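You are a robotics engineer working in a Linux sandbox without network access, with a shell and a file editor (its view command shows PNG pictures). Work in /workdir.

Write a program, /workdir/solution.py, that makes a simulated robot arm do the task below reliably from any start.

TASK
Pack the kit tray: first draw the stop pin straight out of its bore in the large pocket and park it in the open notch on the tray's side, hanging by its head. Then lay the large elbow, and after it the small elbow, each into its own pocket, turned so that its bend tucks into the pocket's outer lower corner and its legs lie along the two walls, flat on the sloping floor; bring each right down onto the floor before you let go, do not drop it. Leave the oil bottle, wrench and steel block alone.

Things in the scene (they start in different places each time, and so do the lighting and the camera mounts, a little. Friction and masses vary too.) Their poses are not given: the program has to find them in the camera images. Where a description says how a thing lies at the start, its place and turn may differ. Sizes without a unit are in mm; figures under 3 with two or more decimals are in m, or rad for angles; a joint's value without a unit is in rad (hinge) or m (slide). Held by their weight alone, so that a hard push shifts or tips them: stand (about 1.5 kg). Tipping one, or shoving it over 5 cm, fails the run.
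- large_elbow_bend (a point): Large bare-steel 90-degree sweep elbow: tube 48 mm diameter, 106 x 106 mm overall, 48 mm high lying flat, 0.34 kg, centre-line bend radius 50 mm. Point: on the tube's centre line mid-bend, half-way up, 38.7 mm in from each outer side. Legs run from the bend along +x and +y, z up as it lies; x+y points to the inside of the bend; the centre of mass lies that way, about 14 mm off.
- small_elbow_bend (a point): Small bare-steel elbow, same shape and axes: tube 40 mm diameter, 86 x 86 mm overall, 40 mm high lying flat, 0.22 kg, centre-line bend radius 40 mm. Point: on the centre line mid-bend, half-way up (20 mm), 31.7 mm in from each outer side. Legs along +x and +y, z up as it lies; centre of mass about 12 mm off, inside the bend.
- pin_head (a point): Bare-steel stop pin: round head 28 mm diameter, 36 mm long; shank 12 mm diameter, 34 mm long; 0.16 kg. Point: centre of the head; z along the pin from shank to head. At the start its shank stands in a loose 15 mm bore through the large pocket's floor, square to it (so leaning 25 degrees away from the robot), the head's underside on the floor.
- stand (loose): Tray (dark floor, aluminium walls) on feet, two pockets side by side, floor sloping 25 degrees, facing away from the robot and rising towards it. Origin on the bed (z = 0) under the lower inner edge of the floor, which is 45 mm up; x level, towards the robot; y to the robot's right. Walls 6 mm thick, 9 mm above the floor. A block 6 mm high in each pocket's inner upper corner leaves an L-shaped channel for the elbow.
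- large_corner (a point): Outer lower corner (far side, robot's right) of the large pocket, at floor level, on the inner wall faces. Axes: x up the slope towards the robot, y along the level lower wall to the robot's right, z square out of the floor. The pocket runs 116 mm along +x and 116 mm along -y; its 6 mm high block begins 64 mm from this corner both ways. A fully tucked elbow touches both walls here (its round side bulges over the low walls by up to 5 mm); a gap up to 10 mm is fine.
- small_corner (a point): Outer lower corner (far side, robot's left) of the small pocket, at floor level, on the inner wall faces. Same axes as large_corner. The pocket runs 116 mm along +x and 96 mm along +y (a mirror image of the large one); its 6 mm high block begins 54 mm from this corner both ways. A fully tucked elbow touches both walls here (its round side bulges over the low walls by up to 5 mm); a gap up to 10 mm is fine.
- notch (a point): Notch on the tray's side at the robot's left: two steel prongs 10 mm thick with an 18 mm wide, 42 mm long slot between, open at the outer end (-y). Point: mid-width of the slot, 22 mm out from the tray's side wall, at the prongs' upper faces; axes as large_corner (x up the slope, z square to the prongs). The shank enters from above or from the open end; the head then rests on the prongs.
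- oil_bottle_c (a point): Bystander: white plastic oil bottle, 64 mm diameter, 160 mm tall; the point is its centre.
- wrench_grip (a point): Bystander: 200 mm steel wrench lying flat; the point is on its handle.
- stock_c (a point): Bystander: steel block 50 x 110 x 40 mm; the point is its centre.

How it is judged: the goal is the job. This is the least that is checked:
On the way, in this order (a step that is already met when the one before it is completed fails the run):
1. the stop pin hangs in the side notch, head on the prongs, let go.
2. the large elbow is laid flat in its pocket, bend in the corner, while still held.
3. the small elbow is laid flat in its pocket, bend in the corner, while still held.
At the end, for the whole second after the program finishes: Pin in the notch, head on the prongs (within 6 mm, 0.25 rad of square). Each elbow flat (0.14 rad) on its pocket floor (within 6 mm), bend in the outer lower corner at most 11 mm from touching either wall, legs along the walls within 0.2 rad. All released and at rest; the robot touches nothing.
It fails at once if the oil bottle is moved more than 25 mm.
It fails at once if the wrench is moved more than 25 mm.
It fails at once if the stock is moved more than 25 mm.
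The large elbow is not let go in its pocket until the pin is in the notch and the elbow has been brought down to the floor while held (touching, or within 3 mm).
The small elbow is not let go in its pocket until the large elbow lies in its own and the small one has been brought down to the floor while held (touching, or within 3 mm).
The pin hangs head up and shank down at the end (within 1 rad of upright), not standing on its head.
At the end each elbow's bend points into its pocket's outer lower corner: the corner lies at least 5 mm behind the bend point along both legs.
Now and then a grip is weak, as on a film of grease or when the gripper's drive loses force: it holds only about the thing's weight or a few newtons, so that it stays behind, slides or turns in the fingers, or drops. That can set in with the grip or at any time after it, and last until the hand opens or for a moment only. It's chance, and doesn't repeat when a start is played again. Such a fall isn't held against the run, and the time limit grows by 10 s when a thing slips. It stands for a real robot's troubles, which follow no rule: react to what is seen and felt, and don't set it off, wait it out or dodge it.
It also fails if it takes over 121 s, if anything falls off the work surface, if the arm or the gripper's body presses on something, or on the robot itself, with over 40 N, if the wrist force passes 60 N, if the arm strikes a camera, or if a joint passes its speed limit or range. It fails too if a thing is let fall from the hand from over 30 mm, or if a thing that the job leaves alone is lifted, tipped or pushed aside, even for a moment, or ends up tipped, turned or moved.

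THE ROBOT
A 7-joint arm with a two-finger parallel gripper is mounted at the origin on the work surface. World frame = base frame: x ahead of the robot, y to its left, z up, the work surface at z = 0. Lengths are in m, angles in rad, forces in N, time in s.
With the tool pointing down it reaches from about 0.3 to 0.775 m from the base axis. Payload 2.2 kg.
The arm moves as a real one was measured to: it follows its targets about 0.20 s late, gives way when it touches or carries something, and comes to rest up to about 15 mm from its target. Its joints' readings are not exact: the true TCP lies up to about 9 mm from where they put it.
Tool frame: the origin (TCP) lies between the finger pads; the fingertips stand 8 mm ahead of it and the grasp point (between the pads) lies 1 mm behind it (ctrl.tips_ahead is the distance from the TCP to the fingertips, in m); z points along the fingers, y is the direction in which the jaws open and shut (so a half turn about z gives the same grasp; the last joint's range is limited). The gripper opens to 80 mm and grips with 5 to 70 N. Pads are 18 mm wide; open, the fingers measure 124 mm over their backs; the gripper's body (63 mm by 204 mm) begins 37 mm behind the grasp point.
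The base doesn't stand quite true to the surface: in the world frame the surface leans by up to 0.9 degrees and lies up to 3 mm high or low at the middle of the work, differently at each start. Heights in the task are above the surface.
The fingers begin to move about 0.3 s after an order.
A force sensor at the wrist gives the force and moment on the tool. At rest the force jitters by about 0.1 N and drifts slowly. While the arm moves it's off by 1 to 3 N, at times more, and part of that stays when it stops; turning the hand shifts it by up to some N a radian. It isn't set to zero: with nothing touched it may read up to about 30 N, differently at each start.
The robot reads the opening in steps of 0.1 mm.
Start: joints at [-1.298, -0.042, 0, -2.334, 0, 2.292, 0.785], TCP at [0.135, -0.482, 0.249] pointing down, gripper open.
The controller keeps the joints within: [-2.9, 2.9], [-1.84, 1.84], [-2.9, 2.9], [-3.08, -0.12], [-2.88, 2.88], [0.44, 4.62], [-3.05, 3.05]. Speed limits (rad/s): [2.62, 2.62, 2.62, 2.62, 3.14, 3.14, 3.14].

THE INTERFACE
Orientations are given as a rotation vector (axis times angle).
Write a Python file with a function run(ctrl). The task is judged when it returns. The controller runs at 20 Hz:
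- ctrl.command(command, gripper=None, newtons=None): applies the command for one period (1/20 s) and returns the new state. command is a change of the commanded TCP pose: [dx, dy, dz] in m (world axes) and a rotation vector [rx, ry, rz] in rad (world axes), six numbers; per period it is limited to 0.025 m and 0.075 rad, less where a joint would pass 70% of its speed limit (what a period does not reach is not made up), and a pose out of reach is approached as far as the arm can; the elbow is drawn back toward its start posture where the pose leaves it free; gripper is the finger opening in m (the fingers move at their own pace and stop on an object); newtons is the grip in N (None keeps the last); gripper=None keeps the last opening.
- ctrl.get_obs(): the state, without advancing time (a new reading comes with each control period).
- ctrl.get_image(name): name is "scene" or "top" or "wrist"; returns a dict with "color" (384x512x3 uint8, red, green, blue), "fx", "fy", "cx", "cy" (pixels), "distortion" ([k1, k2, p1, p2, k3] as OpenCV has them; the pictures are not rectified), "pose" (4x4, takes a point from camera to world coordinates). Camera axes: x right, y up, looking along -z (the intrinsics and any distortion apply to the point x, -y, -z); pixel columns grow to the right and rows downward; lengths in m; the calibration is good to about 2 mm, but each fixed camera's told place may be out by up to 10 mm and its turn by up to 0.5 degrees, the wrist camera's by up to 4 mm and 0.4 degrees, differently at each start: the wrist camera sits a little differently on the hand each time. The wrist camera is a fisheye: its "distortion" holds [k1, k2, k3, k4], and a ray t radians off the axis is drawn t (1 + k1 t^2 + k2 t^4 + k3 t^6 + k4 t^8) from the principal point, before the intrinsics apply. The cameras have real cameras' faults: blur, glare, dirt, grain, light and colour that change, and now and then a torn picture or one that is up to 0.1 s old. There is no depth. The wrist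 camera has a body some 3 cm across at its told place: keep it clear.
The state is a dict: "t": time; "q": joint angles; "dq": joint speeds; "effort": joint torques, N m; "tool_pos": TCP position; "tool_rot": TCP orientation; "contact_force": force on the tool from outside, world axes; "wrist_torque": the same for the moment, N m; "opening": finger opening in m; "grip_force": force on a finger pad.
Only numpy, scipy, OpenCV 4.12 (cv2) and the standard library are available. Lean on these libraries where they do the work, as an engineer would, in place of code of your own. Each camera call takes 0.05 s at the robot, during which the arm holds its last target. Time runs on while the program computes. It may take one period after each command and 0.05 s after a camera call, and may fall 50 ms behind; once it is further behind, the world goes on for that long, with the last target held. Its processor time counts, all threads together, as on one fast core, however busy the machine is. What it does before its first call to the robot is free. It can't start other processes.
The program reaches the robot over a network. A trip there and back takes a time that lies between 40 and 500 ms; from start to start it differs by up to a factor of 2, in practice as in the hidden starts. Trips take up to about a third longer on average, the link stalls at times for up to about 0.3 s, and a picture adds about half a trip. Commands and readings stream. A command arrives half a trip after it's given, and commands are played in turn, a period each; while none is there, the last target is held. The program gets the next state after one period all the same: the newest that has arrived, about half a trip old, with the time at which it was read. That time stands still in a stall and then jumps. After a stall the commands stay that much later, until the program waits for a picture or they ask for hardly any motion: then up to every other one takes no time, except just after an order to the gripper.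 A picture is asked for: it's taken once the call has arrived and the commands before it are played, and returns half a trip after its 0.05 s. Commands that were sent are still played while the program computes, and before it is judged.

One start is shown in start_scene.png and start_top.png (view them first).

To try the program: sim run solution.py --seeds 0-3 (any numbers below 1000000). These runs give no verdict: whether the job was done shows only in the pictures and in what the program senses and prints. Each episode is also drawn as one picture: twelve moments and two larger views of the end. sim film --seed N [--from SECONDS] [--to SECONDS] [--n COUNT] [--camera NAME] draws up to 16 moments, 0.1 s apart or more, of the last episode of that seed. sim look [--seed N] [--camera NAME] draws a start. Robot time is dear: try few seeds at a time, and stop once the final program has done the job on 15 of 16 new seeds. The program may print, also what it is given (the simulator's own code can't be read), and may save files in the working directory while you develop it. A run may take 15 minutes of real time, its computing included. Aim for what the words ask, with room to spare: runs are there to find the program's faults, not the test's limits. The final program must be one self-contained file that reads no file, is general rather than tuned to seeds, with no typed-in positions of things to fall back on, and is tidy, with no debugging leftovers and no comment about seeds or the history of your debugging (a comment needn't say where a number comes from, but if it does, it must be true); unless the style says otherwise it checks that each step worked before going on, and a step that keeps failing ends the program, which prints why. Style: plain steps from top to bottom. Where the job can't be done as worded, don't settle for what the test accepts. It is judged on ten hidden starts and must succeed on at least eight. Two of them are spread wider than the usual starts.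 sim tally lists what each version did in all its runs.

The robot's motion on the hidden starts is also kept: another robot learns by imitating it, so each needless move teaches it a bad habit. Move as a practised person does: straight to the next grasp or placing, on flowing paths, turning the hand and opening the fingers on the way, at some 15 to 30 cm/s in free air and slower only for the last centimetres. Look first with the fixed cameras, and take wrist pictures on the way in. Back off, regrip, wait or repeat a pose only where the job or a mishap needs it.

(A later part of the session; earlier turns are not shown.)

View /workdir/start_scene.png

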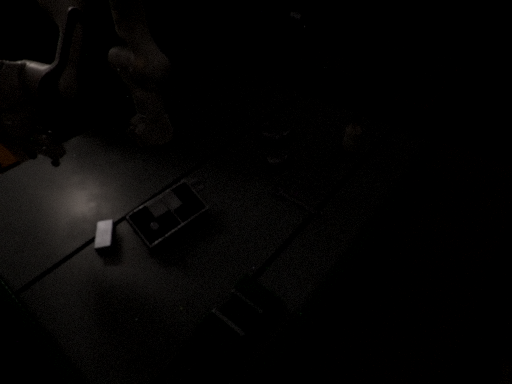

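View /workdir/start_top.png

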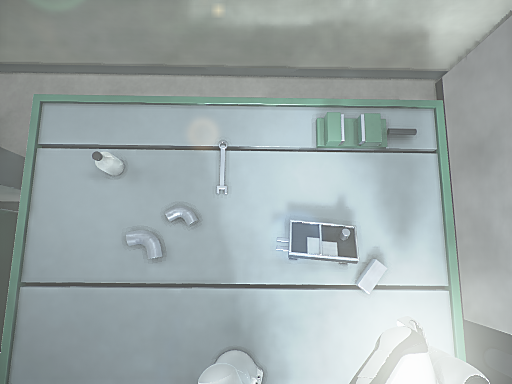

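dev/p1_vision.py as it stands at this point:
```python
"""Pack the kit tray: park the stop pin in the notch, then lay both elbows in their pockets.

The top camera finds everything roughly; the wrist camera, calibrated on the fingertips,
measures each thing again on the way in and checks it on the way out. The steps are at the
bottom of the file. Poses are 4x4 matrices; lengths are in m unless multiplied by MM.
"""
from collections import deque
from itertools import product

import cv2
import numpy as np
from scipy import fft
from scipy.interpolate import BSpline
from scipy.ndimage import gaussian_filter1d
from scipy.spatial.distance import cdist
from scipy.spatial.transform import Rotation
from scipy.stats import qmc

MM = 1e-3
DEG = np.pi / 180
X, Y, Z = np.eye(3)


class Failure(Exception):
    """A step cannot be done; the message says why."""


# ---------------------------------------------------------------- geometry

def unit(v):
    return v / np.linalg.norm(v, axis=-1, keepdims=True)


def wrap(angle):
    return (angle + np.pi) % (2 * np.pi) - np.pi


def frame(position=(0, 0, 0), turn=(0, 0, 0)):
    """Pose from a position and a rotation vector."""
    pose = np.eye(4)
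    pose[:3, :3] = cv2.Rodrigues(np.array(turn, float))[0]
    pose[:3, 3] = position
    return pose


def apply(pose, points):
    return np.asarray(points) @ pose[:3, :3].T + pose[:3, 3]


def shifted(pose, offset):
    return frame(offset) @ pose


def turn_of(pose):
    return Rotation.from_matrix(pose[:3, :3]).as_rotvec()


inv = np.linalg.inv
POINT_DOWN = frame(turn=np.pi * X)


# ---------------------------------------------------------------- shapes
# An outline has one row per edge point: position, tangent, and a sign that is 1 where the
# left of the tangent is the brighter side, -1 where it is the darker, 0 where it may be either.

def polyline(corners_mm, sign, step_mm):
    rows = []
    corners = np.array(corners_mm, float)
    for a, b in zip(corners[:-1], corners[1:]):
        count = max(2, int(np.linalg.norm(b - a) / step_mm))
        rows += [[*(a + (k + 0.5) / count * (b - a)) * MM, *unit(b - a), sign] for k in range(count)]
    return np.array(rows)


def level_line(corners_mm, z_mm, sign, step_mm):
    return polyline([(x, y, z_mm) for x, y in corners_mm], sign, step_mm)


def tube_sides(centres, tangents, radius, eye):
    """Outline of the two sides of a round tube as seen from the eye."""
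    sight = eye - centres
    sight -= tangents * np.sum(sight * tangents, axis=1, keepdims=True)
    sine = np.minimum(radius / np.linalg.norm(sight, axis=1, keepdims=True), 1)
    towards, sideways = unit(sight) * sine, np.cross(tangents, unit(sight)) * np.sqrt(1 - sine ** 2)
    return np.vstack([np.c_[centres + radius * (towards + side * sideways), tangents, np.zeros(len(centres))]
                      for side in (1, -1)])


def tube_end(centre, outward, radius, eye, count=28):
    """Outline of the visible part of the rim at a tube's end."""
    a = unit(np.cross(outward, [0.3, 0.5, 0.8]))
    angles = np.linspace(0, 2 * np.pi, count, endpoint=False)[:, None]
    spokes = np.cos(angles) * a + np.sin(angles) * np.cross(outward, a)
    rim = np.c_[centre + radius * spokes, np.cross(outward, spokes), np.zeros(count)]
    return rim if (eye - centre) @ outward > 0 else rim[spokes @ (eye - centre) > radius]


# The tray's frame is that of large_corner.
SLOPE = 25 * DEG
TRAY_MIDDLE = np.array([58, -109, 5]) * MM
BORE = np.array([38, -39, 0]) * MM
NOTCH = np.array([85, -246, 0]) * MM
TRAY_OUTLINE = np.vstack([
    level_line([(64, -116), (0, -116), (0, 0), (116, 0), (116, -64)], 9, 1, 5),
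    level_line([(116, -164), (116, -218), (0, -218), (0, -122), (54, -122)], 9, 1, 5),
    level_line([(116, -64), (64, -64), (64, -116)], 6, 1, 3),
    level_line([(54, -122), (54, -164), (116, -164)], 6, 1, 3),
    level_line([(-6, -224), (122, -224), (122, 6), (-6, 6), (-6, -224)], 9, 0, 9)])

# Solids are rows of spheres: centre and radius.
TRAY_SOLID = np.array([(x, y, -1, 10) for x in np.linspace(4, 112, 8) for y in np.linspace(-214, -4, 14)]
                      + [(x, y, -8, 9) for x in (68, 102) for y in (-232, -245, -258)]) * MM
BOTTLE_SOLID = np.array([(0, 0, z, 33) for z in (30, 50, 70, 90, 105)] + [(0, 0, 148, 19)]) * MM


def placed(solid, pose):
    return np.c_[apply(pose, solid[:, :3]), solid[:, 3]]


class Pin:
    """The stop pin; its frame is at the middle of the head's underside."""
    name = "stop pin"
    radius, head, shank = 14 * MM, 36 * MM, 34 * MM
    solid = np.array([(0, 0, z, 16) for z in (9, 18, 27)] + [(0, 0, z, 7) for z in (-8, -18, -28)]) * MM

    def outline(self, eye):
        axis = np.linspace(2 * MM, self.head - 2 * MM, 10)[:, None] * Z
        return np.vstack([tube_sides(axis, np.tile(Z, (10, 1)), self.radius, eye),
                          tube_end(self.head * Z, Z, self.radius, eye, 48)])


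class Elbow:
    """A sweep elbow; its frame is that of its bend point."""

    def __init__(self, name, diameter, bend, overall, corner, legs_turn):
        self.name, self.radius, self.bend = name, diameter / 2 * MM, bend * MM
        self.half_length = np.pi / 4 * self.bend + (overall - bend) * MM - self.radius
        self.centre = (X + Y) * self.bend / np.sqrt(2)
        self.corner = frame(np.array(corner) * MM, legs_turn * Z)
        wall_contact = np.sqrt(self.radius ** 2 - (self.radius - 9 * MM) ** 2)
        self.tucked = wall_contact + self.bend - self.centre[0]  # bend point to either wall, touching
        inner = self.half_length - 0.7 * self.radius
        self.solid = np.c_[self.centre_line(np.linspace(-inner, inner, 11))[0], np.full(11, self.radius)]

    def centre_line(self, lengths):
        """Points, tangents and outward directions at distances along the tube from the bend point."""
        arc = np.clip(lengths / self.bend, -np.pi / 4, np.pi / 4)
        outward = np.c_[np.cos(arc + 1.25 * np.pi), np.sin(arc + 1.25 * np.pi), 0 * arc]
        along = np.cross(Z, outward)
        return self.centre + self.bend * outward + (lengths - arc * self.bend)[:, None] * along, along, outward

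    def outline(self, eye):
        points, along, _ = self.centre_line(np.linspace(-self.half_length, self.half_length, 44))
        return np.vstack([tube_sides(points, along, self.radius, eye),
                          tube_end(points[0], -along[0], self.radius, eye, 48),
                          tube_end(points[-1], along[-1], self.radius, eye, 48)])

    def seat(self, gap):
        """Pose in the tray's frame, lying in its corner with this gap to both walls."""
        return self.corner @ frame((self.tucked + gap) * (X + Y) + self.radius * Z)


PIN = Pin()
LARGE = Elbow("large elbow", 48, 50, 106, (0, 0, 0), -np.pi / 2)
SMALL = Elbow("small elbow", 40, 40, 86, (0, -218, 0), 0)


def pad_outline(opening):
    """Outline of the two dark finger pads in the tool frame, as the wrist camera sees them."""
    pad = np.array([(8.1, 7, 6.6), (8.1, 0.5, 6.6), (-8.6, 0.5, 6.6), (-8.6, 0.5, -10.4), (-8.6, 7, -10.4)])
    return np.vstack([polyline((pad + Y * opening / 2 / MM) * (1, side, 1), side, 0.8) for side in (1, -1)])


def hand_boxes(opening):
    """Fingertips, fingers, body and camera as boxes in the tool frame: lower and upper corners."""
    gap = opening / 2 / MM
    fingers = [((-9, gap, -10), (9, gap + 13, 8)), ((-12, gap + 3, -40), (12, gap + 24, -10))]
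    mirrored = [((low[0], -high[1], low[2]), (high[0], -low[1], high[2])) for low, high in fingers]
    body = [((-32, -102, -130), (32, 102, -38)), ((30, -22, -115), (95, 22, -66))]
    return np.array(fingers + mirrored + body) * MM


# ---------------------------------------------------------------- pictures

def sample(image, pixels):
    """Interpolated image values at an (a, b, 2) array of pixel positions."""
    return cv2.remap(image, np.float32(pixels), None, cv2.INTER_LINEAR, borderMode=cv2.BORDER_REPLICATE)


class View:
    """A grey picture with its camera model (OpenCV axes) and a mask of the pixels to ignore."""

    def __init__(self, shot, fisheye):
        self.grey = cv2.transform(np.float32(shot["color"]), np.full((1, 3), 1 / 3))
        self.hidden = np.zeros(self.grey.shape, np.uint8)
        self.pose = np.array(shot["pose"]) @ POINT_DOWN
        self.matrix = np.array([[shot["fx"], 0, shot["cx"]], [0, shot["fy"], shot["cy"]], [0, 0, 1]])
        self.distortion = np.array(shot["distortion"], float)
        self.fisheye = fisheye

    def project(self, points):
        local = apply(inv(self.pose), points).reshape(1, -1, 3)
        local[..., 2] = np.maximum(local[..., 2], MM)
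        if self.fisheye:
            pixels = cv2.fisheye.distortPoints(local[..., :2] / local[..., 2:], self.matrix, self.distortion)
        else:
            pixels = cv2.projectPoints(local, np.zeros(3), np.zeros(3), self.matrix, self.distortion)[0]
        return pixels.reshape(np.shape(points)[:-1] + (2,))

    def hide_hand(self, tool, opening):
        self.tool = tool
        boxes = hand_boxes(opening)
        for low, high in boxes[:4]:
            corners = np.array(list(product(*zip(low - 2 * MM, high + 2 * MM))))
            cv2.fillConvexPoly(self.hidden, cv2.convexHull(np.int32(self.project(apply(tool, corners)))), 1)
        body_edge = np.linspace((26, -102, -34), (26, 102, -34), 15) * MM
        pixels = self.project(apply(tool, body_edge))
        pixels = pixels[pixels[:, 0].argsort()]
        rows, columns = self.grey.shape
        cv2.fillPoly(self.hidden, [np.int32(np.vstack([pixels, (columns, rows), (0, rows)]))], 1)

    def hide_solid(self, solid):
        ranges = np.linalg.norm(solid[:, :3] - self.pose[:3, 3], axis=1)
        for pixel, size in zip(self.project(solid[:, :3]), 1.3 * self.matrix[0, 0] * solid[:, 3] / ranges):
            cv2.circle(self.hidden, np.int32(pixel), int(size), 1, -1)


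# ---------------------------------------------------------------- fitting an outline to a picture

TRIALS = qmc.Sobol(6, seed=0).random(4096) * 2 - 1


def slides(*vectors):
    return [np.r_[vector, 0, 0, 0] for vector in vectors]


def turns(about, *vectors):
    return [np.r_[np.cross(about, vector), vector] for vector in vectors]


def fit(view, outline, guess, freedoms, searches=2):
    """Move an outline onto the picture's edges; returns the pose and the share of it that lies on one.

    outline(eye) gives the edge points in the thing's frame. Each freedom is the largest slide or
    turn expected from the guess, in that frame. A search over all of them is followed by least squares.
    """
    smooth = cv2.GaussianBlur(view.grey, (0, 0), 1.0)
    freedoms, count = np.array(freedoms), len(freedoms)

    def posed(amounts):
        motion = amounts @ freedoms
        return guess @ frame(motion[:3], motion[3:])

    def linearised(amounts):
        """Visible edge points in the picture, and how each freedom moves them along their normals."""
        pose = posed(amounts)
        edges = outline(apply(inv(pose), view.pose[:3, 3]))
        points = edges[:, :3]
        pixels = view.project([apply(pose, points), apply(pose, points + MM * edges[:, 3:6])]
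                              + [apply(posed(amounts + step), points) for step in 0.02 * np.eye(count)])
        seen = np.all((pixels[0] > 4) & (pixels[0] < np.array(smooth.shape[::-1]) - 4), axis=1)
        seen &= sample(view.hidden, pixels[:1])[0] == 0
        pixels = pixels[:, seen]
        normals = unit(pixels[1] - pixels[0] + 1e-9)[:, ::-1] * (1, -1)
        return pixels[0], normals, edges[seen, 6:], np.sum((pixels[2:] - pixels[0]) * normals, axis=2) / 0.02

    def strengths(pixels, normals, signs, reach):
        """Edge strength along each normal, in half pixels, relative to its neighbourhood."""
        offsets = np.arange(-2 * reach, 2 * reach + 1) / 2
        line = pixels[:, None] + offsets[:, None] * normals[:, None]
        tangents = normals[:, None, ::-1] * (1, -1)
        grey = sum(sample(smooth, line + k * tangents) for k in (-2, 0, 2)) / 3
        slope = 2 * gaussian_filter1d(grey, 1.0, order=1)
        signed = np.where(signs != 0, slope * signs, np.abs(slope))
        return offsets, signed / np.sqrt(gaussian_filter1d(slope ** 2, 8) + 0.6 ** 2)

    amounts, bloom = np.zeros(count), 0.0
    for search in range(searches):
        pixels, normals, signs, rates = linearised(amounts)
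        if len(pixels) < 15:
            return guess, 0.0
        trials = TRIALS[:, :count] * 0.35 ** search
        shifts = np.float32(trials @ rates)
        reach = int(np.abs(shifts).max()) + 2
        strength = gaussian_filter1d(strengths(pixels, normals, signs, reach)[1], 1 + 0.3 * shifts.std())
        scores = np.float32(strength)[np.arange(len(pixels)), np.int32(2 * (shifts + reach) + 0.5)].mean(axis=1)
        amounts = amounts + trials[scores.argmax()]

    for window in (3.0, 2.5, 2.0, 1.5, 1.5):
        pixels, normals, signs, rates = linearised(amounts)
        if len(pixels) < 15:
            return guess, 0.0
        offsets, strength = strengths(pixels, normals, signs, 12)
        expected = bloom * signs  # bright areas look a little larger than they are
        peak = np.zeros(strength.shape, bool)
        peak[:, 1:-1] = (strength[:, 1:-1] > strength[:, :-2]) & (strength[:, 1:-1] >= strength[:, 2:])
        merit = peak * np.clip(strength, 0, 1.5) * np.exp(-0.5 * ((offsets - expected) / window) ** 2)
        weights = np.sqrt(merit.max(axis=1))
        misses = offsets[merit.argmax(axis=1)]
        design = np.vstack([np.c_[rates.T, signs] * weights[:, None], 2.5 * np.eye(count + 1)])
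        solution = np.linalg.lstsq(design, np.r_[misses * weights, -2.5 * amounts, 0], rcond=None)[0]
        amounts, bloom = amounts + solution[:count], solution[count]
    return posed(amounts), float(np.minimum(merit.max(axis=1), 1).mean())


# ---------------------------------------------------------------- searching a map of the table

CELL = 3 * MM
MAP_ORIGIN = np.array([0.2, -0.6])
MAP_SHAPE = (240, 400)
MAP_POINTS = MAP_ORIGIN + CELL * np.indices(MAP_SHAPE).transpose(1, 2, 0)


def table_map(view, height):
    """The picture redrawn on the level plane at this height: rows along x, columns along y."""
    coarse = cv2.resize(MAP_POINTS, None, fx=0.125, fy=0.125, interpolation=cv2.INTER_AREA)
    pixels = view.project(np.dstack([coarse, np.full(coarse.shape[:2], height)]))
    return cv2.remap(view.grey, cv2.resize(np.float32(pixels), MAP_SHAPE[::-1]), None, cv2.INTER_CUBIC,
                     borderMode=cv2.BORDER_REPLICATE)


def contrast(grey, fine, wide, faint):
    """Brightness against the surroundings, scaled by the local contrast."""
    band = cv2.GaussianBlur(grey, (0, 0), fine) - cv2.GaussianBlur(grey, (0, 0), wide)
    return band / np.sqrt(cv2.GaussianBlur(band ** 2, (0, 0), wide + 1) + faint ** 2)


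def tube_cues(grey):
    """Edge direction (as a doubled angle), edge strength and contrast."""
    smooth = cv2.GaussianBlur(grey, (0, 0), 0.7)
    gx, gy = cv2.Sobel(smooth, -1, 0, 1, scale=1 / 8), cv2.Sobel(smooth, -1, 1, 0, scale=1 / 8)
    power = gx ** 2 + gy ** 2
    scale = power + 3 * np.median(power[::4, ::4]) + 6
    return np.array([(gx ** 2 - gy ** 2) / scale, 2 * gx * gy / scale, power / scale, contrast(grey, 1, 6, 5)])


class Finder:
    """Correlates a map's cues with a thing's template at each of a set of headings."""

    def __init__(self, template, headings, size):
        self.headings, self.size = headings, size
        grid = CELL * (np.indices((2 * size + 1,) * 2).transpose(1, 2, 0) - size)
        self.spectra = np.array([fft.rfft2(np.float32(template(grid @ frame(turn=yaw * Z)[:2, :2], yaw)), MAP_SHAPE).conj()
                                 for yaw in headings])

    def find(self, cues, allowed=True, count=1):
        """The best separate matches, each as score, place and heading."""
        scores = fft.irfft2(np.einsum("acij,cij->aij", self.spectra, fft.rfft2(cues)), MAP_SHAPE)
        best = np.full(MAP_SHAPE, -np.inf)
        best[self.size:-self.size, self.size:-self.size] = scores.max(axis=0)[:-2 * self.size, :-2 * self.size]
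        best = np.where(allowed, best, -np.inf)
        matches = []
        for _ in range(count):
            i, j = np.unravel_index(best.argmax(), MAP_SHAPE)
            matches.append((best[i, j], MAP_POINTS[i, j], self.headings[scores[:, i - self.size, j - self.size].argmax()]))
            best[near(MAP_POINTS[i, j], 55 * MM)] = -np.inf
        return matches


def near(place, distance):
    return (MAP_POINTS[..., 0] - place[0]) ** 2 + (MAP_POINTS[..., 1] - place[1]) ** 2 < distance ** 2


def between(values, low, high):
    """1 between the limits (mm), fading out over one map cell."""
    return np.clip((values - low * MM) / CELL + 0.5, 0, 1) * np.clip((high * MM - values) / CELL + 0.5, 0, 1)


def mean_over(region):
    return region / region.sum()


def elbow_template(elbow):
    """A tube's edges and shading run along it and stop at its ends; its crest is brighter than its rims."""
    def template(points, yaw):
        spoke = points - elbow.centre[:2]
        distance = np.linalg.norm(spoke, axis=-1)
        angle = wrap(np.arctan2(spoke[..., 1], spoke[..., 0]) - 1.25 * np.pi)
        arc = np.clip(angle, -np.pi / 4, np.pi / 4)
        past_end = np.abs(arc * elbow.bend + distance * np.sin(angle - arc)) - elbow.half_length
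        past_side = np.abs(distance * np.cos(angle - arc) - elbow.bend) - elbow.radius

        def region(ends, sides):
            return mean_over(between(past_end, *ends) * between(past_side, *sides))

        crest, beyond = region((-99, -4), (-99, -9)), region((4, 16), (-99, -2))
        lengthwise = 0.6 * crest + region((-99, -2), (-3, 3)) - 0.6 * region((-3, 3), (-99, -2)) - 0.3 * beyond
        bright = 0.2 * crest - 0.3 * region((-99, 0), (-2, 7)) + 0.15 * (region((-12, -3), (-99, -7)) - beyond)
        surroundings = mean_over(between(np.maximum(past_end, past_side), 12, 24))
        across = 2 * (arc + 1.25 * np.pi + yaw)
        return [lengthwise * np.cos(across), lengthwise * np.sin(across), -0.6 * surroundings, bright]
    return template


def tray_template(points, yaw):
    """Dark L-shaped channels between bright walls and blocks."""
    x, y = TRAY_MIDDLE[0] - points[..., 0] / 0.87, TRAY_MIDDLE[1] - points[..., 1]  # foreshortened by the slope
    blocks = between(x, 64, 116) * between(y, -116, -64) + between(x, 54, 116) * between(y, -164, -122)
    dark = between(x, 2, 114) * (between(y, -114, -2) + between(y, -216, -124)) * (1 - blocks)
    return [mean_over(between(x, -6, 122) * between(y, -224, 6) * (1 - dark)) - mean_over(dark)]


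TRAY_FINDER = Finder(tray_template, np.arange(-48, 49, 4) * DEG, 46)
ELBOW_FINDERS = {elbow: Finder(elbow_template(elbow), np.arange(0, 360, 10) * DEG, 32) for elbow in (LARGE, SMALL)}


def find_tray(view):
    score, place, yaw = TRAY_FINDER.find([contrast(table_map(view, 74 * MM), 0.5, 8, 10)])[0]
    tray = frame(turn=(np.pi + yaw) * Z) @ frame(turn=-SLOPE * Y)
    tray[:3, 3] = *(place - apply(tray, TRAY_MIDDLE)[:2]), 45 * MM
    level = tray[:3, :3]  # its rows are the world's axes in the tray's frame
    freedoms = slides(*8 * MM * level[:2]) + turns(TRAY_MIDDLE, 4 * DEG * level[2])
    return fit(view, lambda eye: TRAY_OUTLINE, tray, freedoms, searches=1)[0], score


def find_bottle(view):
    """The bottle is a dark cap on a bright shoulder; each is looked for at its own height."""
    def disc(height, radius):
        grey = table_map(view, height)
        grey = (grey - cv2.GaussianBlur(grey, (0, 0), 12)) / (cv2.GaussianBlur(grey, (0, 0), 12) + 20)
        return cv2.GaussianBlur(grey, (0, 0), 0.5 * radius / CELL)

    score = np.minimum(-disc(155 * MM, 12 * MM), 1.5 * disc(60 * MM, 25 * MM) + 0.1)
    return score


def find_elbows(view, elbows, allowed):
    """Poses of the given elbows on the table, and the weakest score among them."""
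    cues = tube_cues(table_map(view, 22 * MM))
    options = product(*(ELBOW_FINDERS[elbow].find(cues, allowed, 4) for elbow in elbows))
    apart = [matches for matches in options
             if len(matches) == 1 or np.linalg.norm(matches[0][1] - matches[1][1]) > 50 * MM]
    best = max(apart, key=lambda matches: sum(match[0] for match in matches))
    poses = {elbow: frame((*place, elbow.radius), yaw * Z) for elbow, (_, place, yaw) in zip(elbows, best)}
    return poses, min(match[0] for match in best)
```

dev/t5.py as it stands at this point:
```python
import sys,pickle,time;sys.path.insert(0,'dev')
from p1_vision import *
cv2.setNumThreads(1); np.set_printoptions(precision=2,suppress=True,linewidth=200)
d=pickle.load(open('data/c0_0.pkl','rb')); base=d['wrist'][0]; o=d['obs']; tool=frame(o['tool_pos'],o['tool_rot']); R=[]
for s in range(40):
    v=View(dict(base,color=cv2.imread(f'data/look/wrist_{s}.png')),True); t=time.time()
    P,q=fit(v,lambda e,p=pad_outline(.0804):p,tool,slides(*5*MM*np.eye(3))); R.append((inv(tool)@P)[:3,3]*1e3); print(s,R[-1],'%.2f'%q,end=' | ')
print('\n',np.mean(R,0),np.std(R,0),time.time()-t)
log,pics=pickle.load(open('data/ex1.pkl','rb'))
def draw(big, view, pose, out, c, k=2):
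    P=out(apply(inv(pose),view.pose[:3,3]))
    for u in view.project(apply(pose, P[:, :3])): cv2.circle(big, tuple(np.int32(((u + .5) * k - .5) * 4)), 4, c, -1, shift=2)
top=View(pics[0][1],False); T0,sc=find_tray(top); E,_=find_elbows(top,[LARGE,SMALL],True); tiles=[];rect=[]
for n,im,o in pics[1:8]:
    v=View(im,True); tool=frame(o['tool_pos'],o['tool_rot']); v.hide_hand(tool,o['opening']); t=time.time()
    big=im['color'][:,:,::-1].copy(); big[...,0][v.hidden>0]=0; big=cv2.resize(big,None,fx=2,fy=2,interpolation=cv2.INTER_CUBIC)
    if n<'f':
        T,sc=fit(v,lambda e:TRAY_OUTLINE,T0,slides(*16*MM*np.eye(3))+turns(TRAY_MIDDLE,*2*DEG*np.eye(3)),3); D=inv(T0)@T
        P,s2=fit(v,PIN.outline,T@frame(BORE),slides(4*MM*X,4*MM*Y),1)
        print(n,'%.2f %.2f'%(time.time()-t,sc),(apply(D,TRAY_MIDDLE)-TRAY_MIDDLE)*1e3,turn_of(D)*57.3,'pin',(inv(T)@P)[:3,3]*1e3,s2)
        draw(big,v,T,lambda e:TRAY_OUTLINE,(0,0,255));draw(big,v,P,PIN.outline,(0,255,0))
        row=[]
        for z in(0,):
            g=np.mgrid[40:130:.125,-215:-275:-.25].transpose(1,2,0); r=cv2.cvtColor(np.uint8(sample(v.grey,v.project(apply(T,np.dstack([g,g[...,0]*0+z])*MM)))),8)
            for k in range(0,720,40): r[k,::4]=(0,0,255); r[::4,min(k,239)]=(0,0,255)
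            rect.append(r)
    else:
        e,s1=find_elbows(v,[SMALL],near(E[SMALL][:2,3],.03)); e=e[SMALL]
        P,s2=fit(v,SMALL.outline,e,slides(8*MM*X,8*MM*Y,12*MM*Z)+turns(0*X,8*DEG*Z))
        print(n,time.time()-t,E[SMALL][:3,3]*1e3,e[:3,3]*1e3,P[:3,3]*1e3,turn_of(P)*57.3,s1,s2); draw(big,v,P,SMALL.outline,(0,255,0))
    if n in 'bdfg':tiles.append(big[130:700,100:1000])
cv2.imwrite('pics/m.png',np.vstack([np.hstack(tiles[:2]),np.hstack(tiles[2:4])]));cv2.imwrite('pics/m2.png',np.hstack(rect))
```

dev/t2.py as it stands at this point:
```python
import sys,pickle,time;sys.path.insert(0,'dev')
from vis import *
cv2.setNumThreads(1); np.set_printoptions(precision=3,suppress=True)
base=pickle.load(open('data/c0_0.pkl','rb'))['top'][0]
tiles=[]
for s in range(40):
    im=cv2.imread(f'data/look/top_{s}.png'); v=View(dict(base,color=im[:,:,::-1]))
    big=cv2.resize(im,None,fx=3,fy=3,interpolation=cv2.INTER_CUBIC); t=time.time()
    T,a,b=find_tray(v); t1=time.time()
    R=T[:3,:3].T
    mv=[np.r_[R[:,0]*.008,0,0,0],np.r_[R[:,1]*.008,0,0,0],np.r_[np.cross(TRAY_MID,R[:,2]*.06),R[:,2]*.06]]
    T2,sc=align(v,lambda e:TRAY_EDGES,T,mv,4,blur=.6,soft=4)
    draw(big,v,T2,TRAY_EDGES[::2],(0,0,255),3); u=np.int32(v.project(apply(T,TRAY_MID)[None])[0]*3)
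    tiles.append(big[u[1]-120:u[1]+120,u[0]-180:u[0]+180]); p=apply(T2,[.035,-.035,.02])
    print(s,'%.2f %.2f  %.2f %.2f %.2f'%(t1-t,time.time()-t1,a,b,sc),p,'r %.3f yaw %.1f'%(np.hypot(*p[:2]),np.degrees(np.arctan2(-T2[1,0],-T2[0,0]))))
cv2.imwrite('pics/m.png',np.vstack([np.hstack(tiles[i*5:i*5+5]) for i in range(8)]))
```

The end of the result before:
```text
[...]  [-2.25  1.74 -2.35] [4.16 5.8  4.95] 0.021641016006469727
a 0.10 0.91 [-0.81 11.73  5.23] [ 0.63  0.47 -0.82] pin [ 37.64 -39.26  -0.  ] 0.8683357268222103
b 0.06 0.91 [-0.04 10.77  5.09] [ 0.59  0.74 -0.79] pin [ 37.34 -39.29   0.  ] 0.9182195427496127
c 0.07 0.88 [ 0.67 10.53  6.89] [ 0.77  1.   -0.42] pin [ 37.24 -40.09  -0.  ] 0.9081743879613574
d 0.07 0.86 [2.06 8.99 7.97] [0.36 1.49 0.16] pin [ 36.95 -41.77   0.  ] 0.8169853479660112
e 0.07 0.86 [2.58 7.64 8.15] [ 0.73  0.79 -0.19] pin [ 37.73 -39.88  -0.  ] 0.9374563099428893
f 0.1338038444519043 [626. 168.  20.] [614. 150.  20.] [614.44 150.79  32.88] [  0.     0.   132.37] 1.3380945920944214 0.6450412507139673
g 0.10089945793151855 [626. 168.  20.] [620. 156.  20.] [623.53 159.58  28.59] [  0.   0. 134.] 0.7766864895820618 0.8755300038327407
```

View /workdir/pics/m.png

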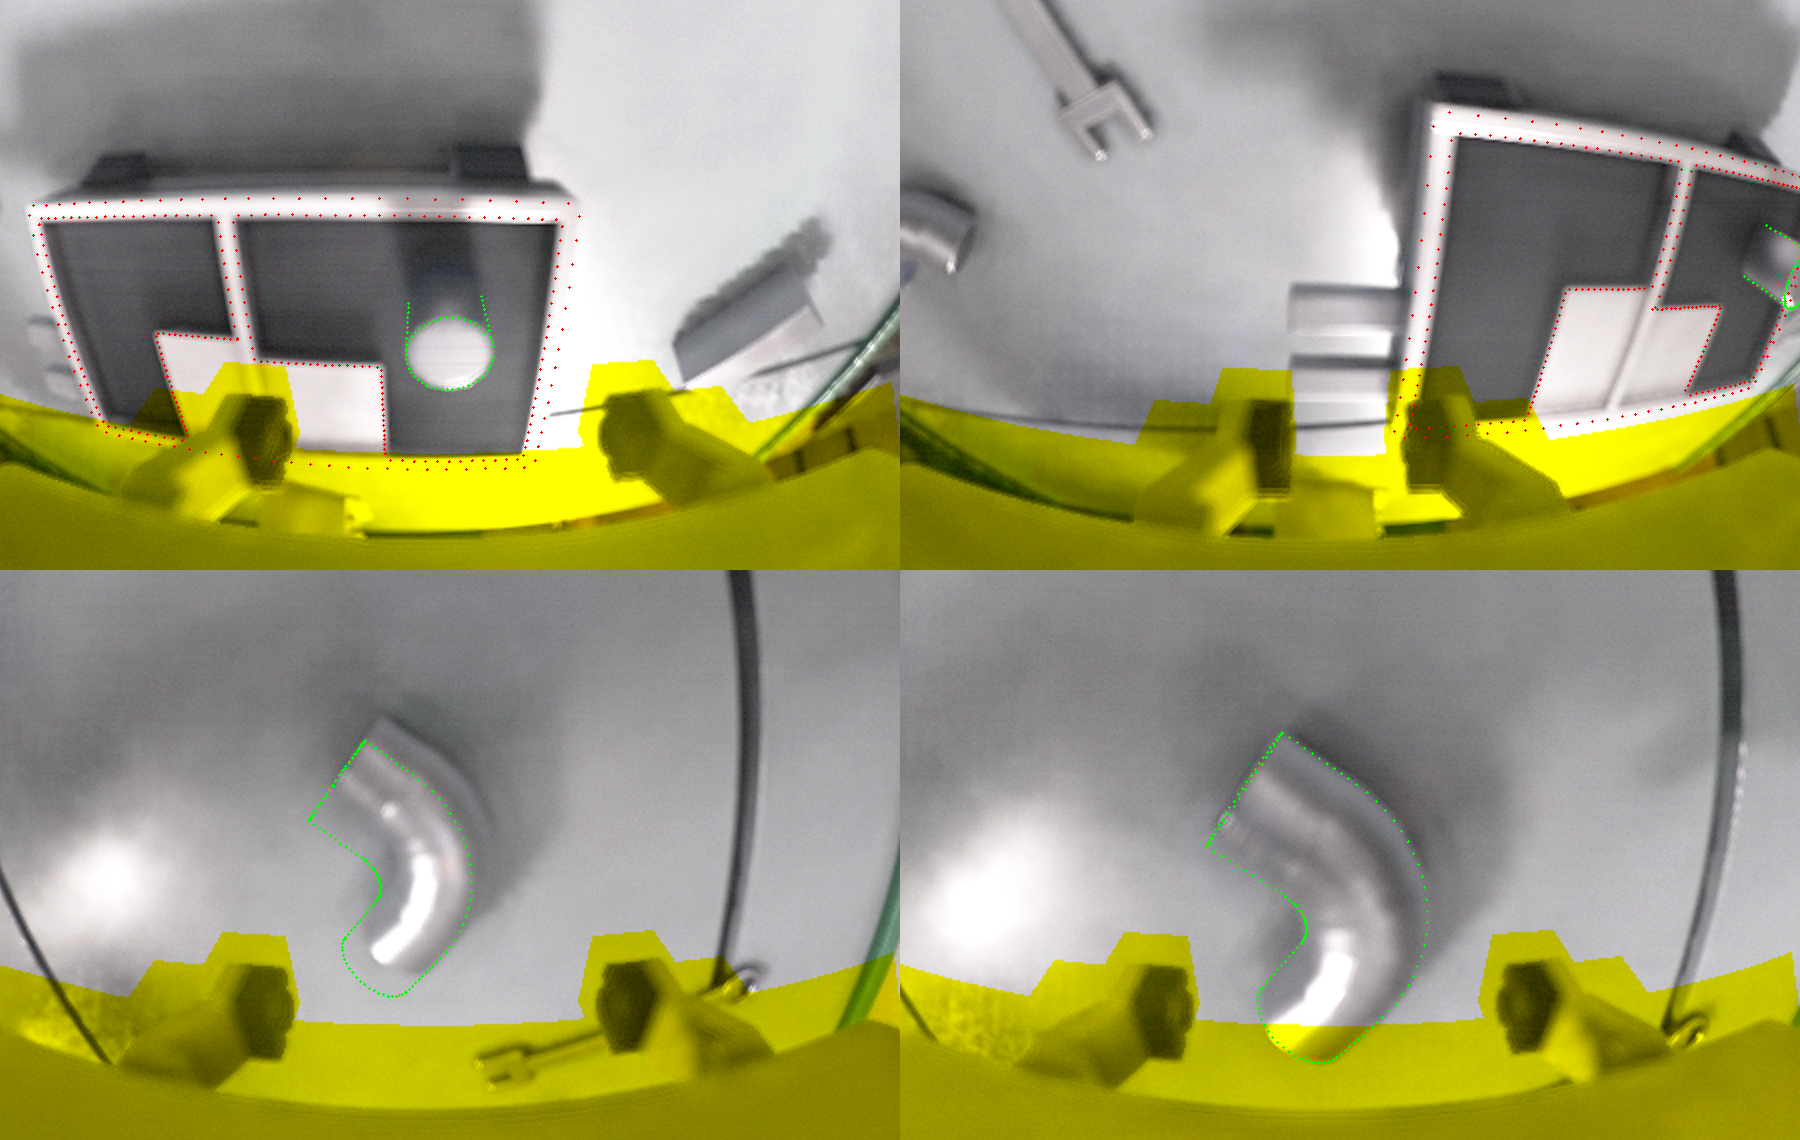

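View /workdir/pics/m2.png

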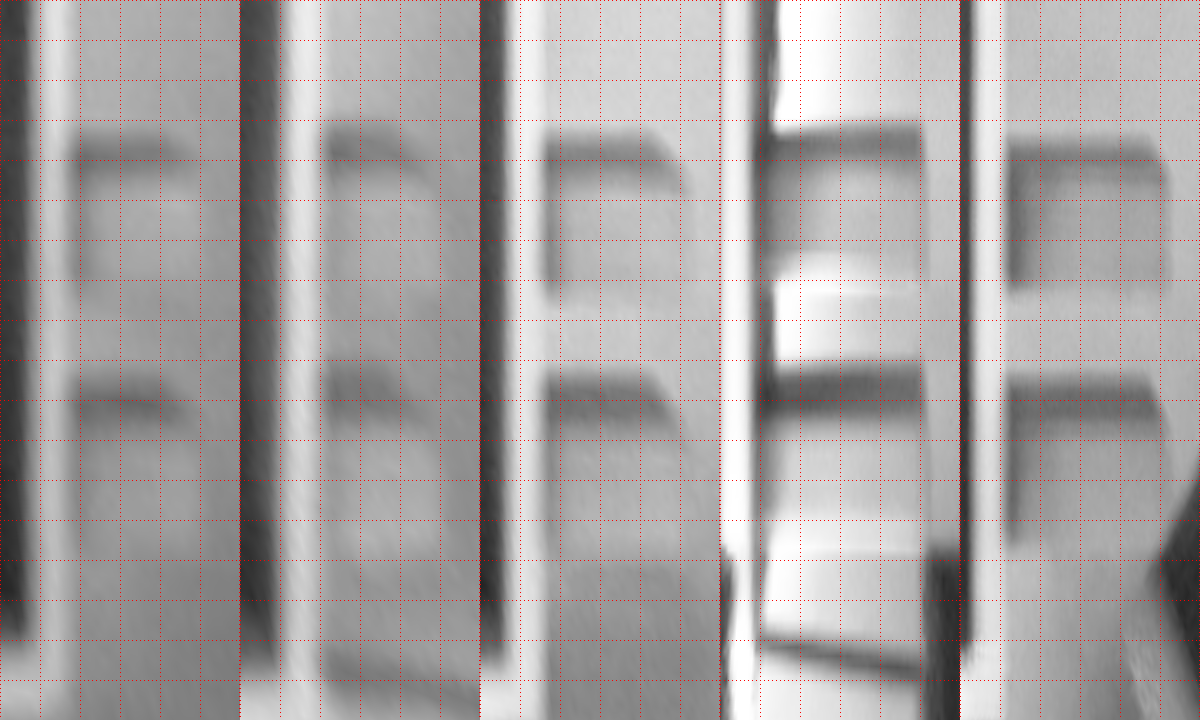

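```bash
cd /workdir; python3 - <<'E'
s=open('dev/p1_vision.py').read()
s=s.replace("(1, side, 1), side, 0.8)","(1, side, 1), -side, 0.8)")
s=s.replace("np.linspace((26, -102, -34), (26, 102, -34), 15)","np.linspace((17, -102, -37), (17, 102, -37), 15)").replace("zip(low - 2 * MM, high + 2 * MM)","zip(low, high)")
s=s[:s.index("def find_bottle")]+'''def find_bottle(view, allowed):
    """The bottle shows as a small dark cap on a bright body; each is looked for at its own height."""
    def spot(height, size, surroundings):
        grey = np.log(np.maximum(table_map(view, height), 0) + 20)
        return cv2.GaussianBlur(grey, (0, 0), size / CELL) - cv2.GaussianBlur(grey, (0, 0), surroundings / CELL)

    cap = cv2.GaussianBlur(table_map(view, 155 * MM), (0, 0), 2)
    ring = np.zeros((17, 17), np.uint8)
    cv2.circle(ring, (8, 8), 8, 1)
    score = cv2.erode(cap, ring) - cap
    score = np.maximum(-spot(155 * MM, 6 * MM, 15 * MM), 0) * np.maximum(spot(95 * MM, 12 * MM, 40 * MM) + 0.05, 0)
    return score * allowed


'''+s[s.index("def find_elbows"):]
open('dev/p1_vision.py','w').write(s)
s=open('dev/t5.py').read()
s=s.replace("P,s2=fit(v,SMALL.outline,e,slides(8*MM*X,8*MM*Y,12*MM*Z)+turns(0*X,8*DEG*Z))","P,s2=fit(v,SMALL.outline,shifted(E[SMALL],(0,-.008,.007)),slides(15*MM*X,15*MM*Y,6*MM*Z)+turns(0*X,12*DEG*Z),3)")
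open('dev/t5.py','w').write(s)
E
python3 dev/t5.py
cat > dev/t6.py <<'E'
import sys,pickle,time;sys.path.insert(0,'dev')
from p1_vision import *
cv2.setNumThreads(1); np.set_printoptions(precision=3,suppress=True,linewidth=200)
base=pickle.load(open('data/c0_0.pkl','rb'))['top'][0];tiles=[]
for s in range(40):
    im=cv2.imread(f'data/look/top_{s}.png'); v=View(dict(base,color=im),False); t=time.time()
    T,st=find_tray(v); ok=~near(apply(T,TRAY_MIDDLE),.14)&near((0,0),.92)
    E,se=find_elbows(v,[LARGE,SMALL],~near(apply(T,TRAY_MIDDLE),.12)&near((0,0),.82))
    sc=find_bottle(v,ok); i,j=np.unravel_index(sc.argmax(),MAP_SHAPE); b=sc.max(); sc[near(MAP_POINTS[i,j],.04)]=0; k,l=np.unravel_index(sc.argmax(),MAP_SHAPE)
    print(s,'%.2f tray %.2f elb %.2f'%(time.time()-t,st,se),MAP_POINTS[i,j],'%.3f %.3f'%(b,sc.max()),MAP_POINTS[k,l], [round(float(np.linalg.norm(p[:2,3]-MAP_POINTS[i,j])),3) for p in E.values()])
    u=np.int32(v.project(np.array([[*MAP_POINTS[i,j],z] for z in(0,.155)])));big=cv2.resize(im,None,fx=4,fy=4,interpolation=cv2.INTER_CUBIC)
    for p in u: cv2.circle(big,p*4+2,3,(0,0,255),-1)
    tiles.append(cv2.getRectSubPix(big,(200,200),tuple(map(float,u.mean(0)*4))))
cv2.imwrite('pics/m2.png',np.vstack([np.hstack(tiles[i*8:i*8+8]) for i in range(5)]))
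E
python3 dev/t6.py
```

View /workdir/pics/m2.png

```text
0 [-3.9   1.55  0.75] 1.00 | 1 [-3.29 -2.67  1.34] 1.00 | 2 [-4.52  0.44  1.92] 1.00 | 3 [-1.4   0.17  0.49] 1.00 | 4 [-1.22  0.15  5.24] 1.00 | 5 [0.93 0.97 3.94] 1.00 | 6 [-1.47  1.3  -1.04] 1.00 | 7 [-1.76 -1.1   1.14] 1.00 | 8 [-2.73 -1.73  1.18] 1.00 | 9 [-1.83  1.42  0.94] 1.00 | 10 [-4.43 -2.54  3.96] 1.00 | 11 [-4.96  1.03  2.88] 1.00 | 12 [-0.31 -0.3  -0.36] 1.00 | 13 [-2.04  1.88  0.37] 1.00 | 14 [-3.56  0.91  1.26] 1.00 | 15 [-0.74 -3.64 -0.46] 1.00 | 16 [-3.77 -0.88 -0.22] 1.00 | 17 [ 0.77 -0.86 -0.41] 1.00 | 18 [-3.82  0.31 -0.82] 0.98 | 19 [-3.06 -2.19  2.05] 0.96 | 20 [-1.51  0.14  0.78] 1.00 | 21 [-0.52 -0.13  1.16] 1.00 | 22 [-3.3   0.47  2.95] 1.00 | 23 [-2.37  0.21 -1.35] 1.00 | 24 [ 0.98 -3.1   3.9 ] 1.00 | 25 [-3.71 -2.45  1.54] 1.00 | 26 [-4.55 -0.79  0.45] 1.00 | 27 [-1.69  2.31  3.22] 1.00 | 28 [-0.33 -1.97  3.65] 1.00 | 29 [-3.85  0.3  -0.09] 1.00 | 30 [-4.54  0.14  3.51] 1.00 | 31 [0.32 2.6  1.76] 1.00 | 32 [-1.43 -0.55  0.47] 1.00 | 33 [1.71 0.17 2.92] 1.00 | 34 [-4.18 -1.77  1.23] 1.00 | 35 [-4.49  0.84  4.48] 1.00 | 36 [-1.74  1.49  3.85] 1.00 | 37 [-3.22 -1.07  4.31] 1.00 | 38 [-3.68  0.57  0.8 ] 0.99 | 39 [-0.25  1.71  2.16] 1.00 | 
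 [-2.24 -0.17  1.65] [1.8  1.52 1.7 ] 0.021401405334472656
a 0.08 0.90 [-0.8  11.73  5.18] [ 0.62  0.51 -0.82] pin [ 37.65 -39.28   0.  ] 0.8675368050096656
b 0.08 0.86 [ 0.01 10.83  5.02] [ 0.48  0.9  -0.78] pin [ 37.33 -39.37  -0.  ] 0.9168241852748862
c 0.07 0.88 [ 0.7  10.62  6.97] [ 0.68  0.81 -0.41] pin [ 37.38 -40.14   0.  ] 0.9157851264130127
d 0.07 0.86 [2.03 8.88 8.11] [0.31 1.44 0.14] pin [ 36.91 -41.92   0.  ] 0.816046275990467
e 0.07 0.86 [2.58 7.64 8.15] [ 0.73  0.79 -0.19] pin [ 37.73 -39.88  -0.  ] 0.9374563099428893
f 0.09975242614746094 [626. 168.  20.] [614. 150.  20.] [611.5  162.51  25.27] [  0.     0.   149.47] 1.3380945920944214 0.6963312831574656
g 0.11716294288635254 [626. 168.  20.] [620. 156.  20.] [623.54 159.66  29.05] [  0.     0.   133.98] 0.7766864895820618 0.8774400925241601
0 0.53 tray 1.59 elb 1.20 [0.725 0.423] 0.050 0.049 [ 0.734 -0.195] [0.154, 0.274]
1 0.22 tray 1.50 elb 1.67 [0.701 0.408] 0.064 0.038 [ 0.728 -0.003] [0.34, 0.243]
2 0.27 tray 1.64 elb 1.00 [0.689 0.366] 0.116 0.068 [ 0.302 -0.432] [0.212, 0.163]
3 0.21 tray 1.70 elb 1.45 [0.725 0.396] 0.124 0.058 [0.758 0.153] [0.189, 0.319]
4 0.19 tray 1.64 elb 1.53 [0.719 0.378] 0.083 0.056 [ 0.869 -0.276] [0.341, 0.216]
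5 0.20 tray 1.62 elb 1.25 [0.698 0.387] 0.113 0.048 [0.74  0.282] [0.241, 0.304]
6 0.20 tray 1.61 elb 1.22 [0.638 0.399] 0.142 0.052 [ 0.719 -0.447] [0.231, 0.156]
7 0.18 tray 1.55 elb 1.33 [0.692 0.381] 0.134 0.066 [ 0.725 -0.291] [0.21, 0.268]
8 0.20 tray 1.50 elb 1.60 [0.746 0.417] 0.143 0.048 [0.74  0.009] [0.407, 0.285]
9 0.19 tray 1.66 elb 1.11 [0.716 0.36 ] 0.074 0.041 [ 0.731 -0.327] [0.236, 0.302]
10 0.18 tray 1.58 elb 1.49 [0.746 0.369] 0.126 0.057 [ 0.731 -0.555] [0.12, 0.306]
11 0.18 tray 1.57 elb 1.51 [0.674 0.348] 0.023 0.016 [0.728 0.387] [0.314, 0.273]
12 0.20 tray 1.56 elb 1.72 [0.737 0.399] 0.119 0.107 [ 0.302 -0.432] [0.186, 0.262]
13 0.18 tray 1.42 elb 1.38 [0.683 0.378] 0.144 0.042 [ 0.74  -0.378] [0.183, 0.269]
14 0.18 tray 1.46 elb 1.47 [0.743 0.441] 0.139 0.048 [ 0.74  -0.393] [0.235, 0.349]
15 0.18 tray 1.53 elb 1.86 [0.719 0.414] 0.162 0.043 [ 0.728 -0.561] [0.27, 0.319]
16 0.18 tray 1.59 elb 1.13 [0.671 0.39 ] 0.119 0.049 [ 0.407 -0.495] [0.208, 0.148]
17 0.18 tray 1.57 elb 1.30 [0.686 0.387] 0.104 0.059 [ 0.728 -0.525] [0.32, 0.208]
18 0.20 tray 1.64 elb 1.37 [0.752 0.363] 0.096 0.061 [0.755 0.039] [0.309, 0.37]
19 0.20 tray 1.72 elb 1.42 [0.683 0.384] 0.169 0.031 [ 0.719 -0.534] [0.301, 0.232]
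20 0.21 tray 1.73 elb 1.90 [0.659 0.39 ] 0.081 0.051 [ 0.743 -0.231] [0.22, 0.284]
21 0.18 tray 1.35 elb 1.36 [0.686 0.42 ] 0.128 0.125 [ 0.302 -0.423] [0.367, 0.229]
22 0.21 tray 1.06 elb 1.51 [0.677 0.378] 0.167 0.059 [ 0.359 -0.438] [0.243, 0.259]
23 0.18 tray 1.67 elb 1.51 [0.734 0.414] 0.186 0.049 [ 0.731 -0.51 ] [0.202, 0.211]
24 0.23 tray 1.56 elb 1.60 [0.674 0.393] 0.179 0.043 [0.737 0.033] [0.32, 0.316]
25 0.21 tray 1.30 elb 1.35 [0.71 0.36] 0.120 0.042 [ 0.755 -0.477] [0.332, 0.313]
26 0.21 tray 1.65 elb 1.47 [0.734 0.405] 0.153 0.041 [ 0.734 -0.222] [0.404, 0.298]
27 0.18 tray 1.41 elb 1.73 [0.746 0.378] 0.106 0.048 [ 0.743 -0.273] [0.325, 0.24]
28 0.20 tray 1.70 elb 1.53 [0.686 0.414] 0.123 0.039 [0.722 0.03 ] [0.334, 0.205]
29 0.18 tray 1.66 elb 2.18 [0.677 0.333] 0.110 0.045 [ 0.737 -0.258] [0.137, 0.239]
30 0.20 tray 1.43 elb 1.64 [0.671 0.39 ] 0.145 0.044 [0.716 0.285] [0.217, 0.206]
31 0.19 tray 1.49 elb 1.28 [0.665 0.369] 0.076 0.040 [ 0.71  -0.357] [0.143, 0.196]
32 0.19 tray 1.59 elb 1.33 [0.692 0.363] 0.102 0.034 [ 0.758 -0.507] [0.12, 0.231]
33 0.18 tray 1.53 elb 1.18 [0.71  0.405] 0.171 0.067 [ 0.743 -0.426] [0.198, 0.144]
34 0.18 tray 1.58 elb 1.34 [0.683 0.411] 0.125 0.116 [ 0.299 -0.45 ] [0.302, 0.27]
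35 0.18 tray 1.46 elb 1.22 [0.692 0.384] 0.118 0.047 [ 0.734 -0.372] [0.342, 0.175]
36 0.18 tray 1.54 elb 1.40 [0.671 0.39 ] 0.110 0.051 [0.755 0.426] [0.129, 0.257]
37 0.18 tray 1.50 elb 1.19 [0.674 0.318] 0.079 0.043 [ 0.725 -0.408] [0.153, 0.199]
38 0.18 tray 1.41 elb 1.40 [0.689 0.339] 0.114 0.061 [0.764 0.348] [0.337, 0.121]
39 0.18 tray 1.21 elb 1.69 [0.695 0.372] 0.141 0.048 [ 0.731 -0.546] [0.283, 0.204]
```

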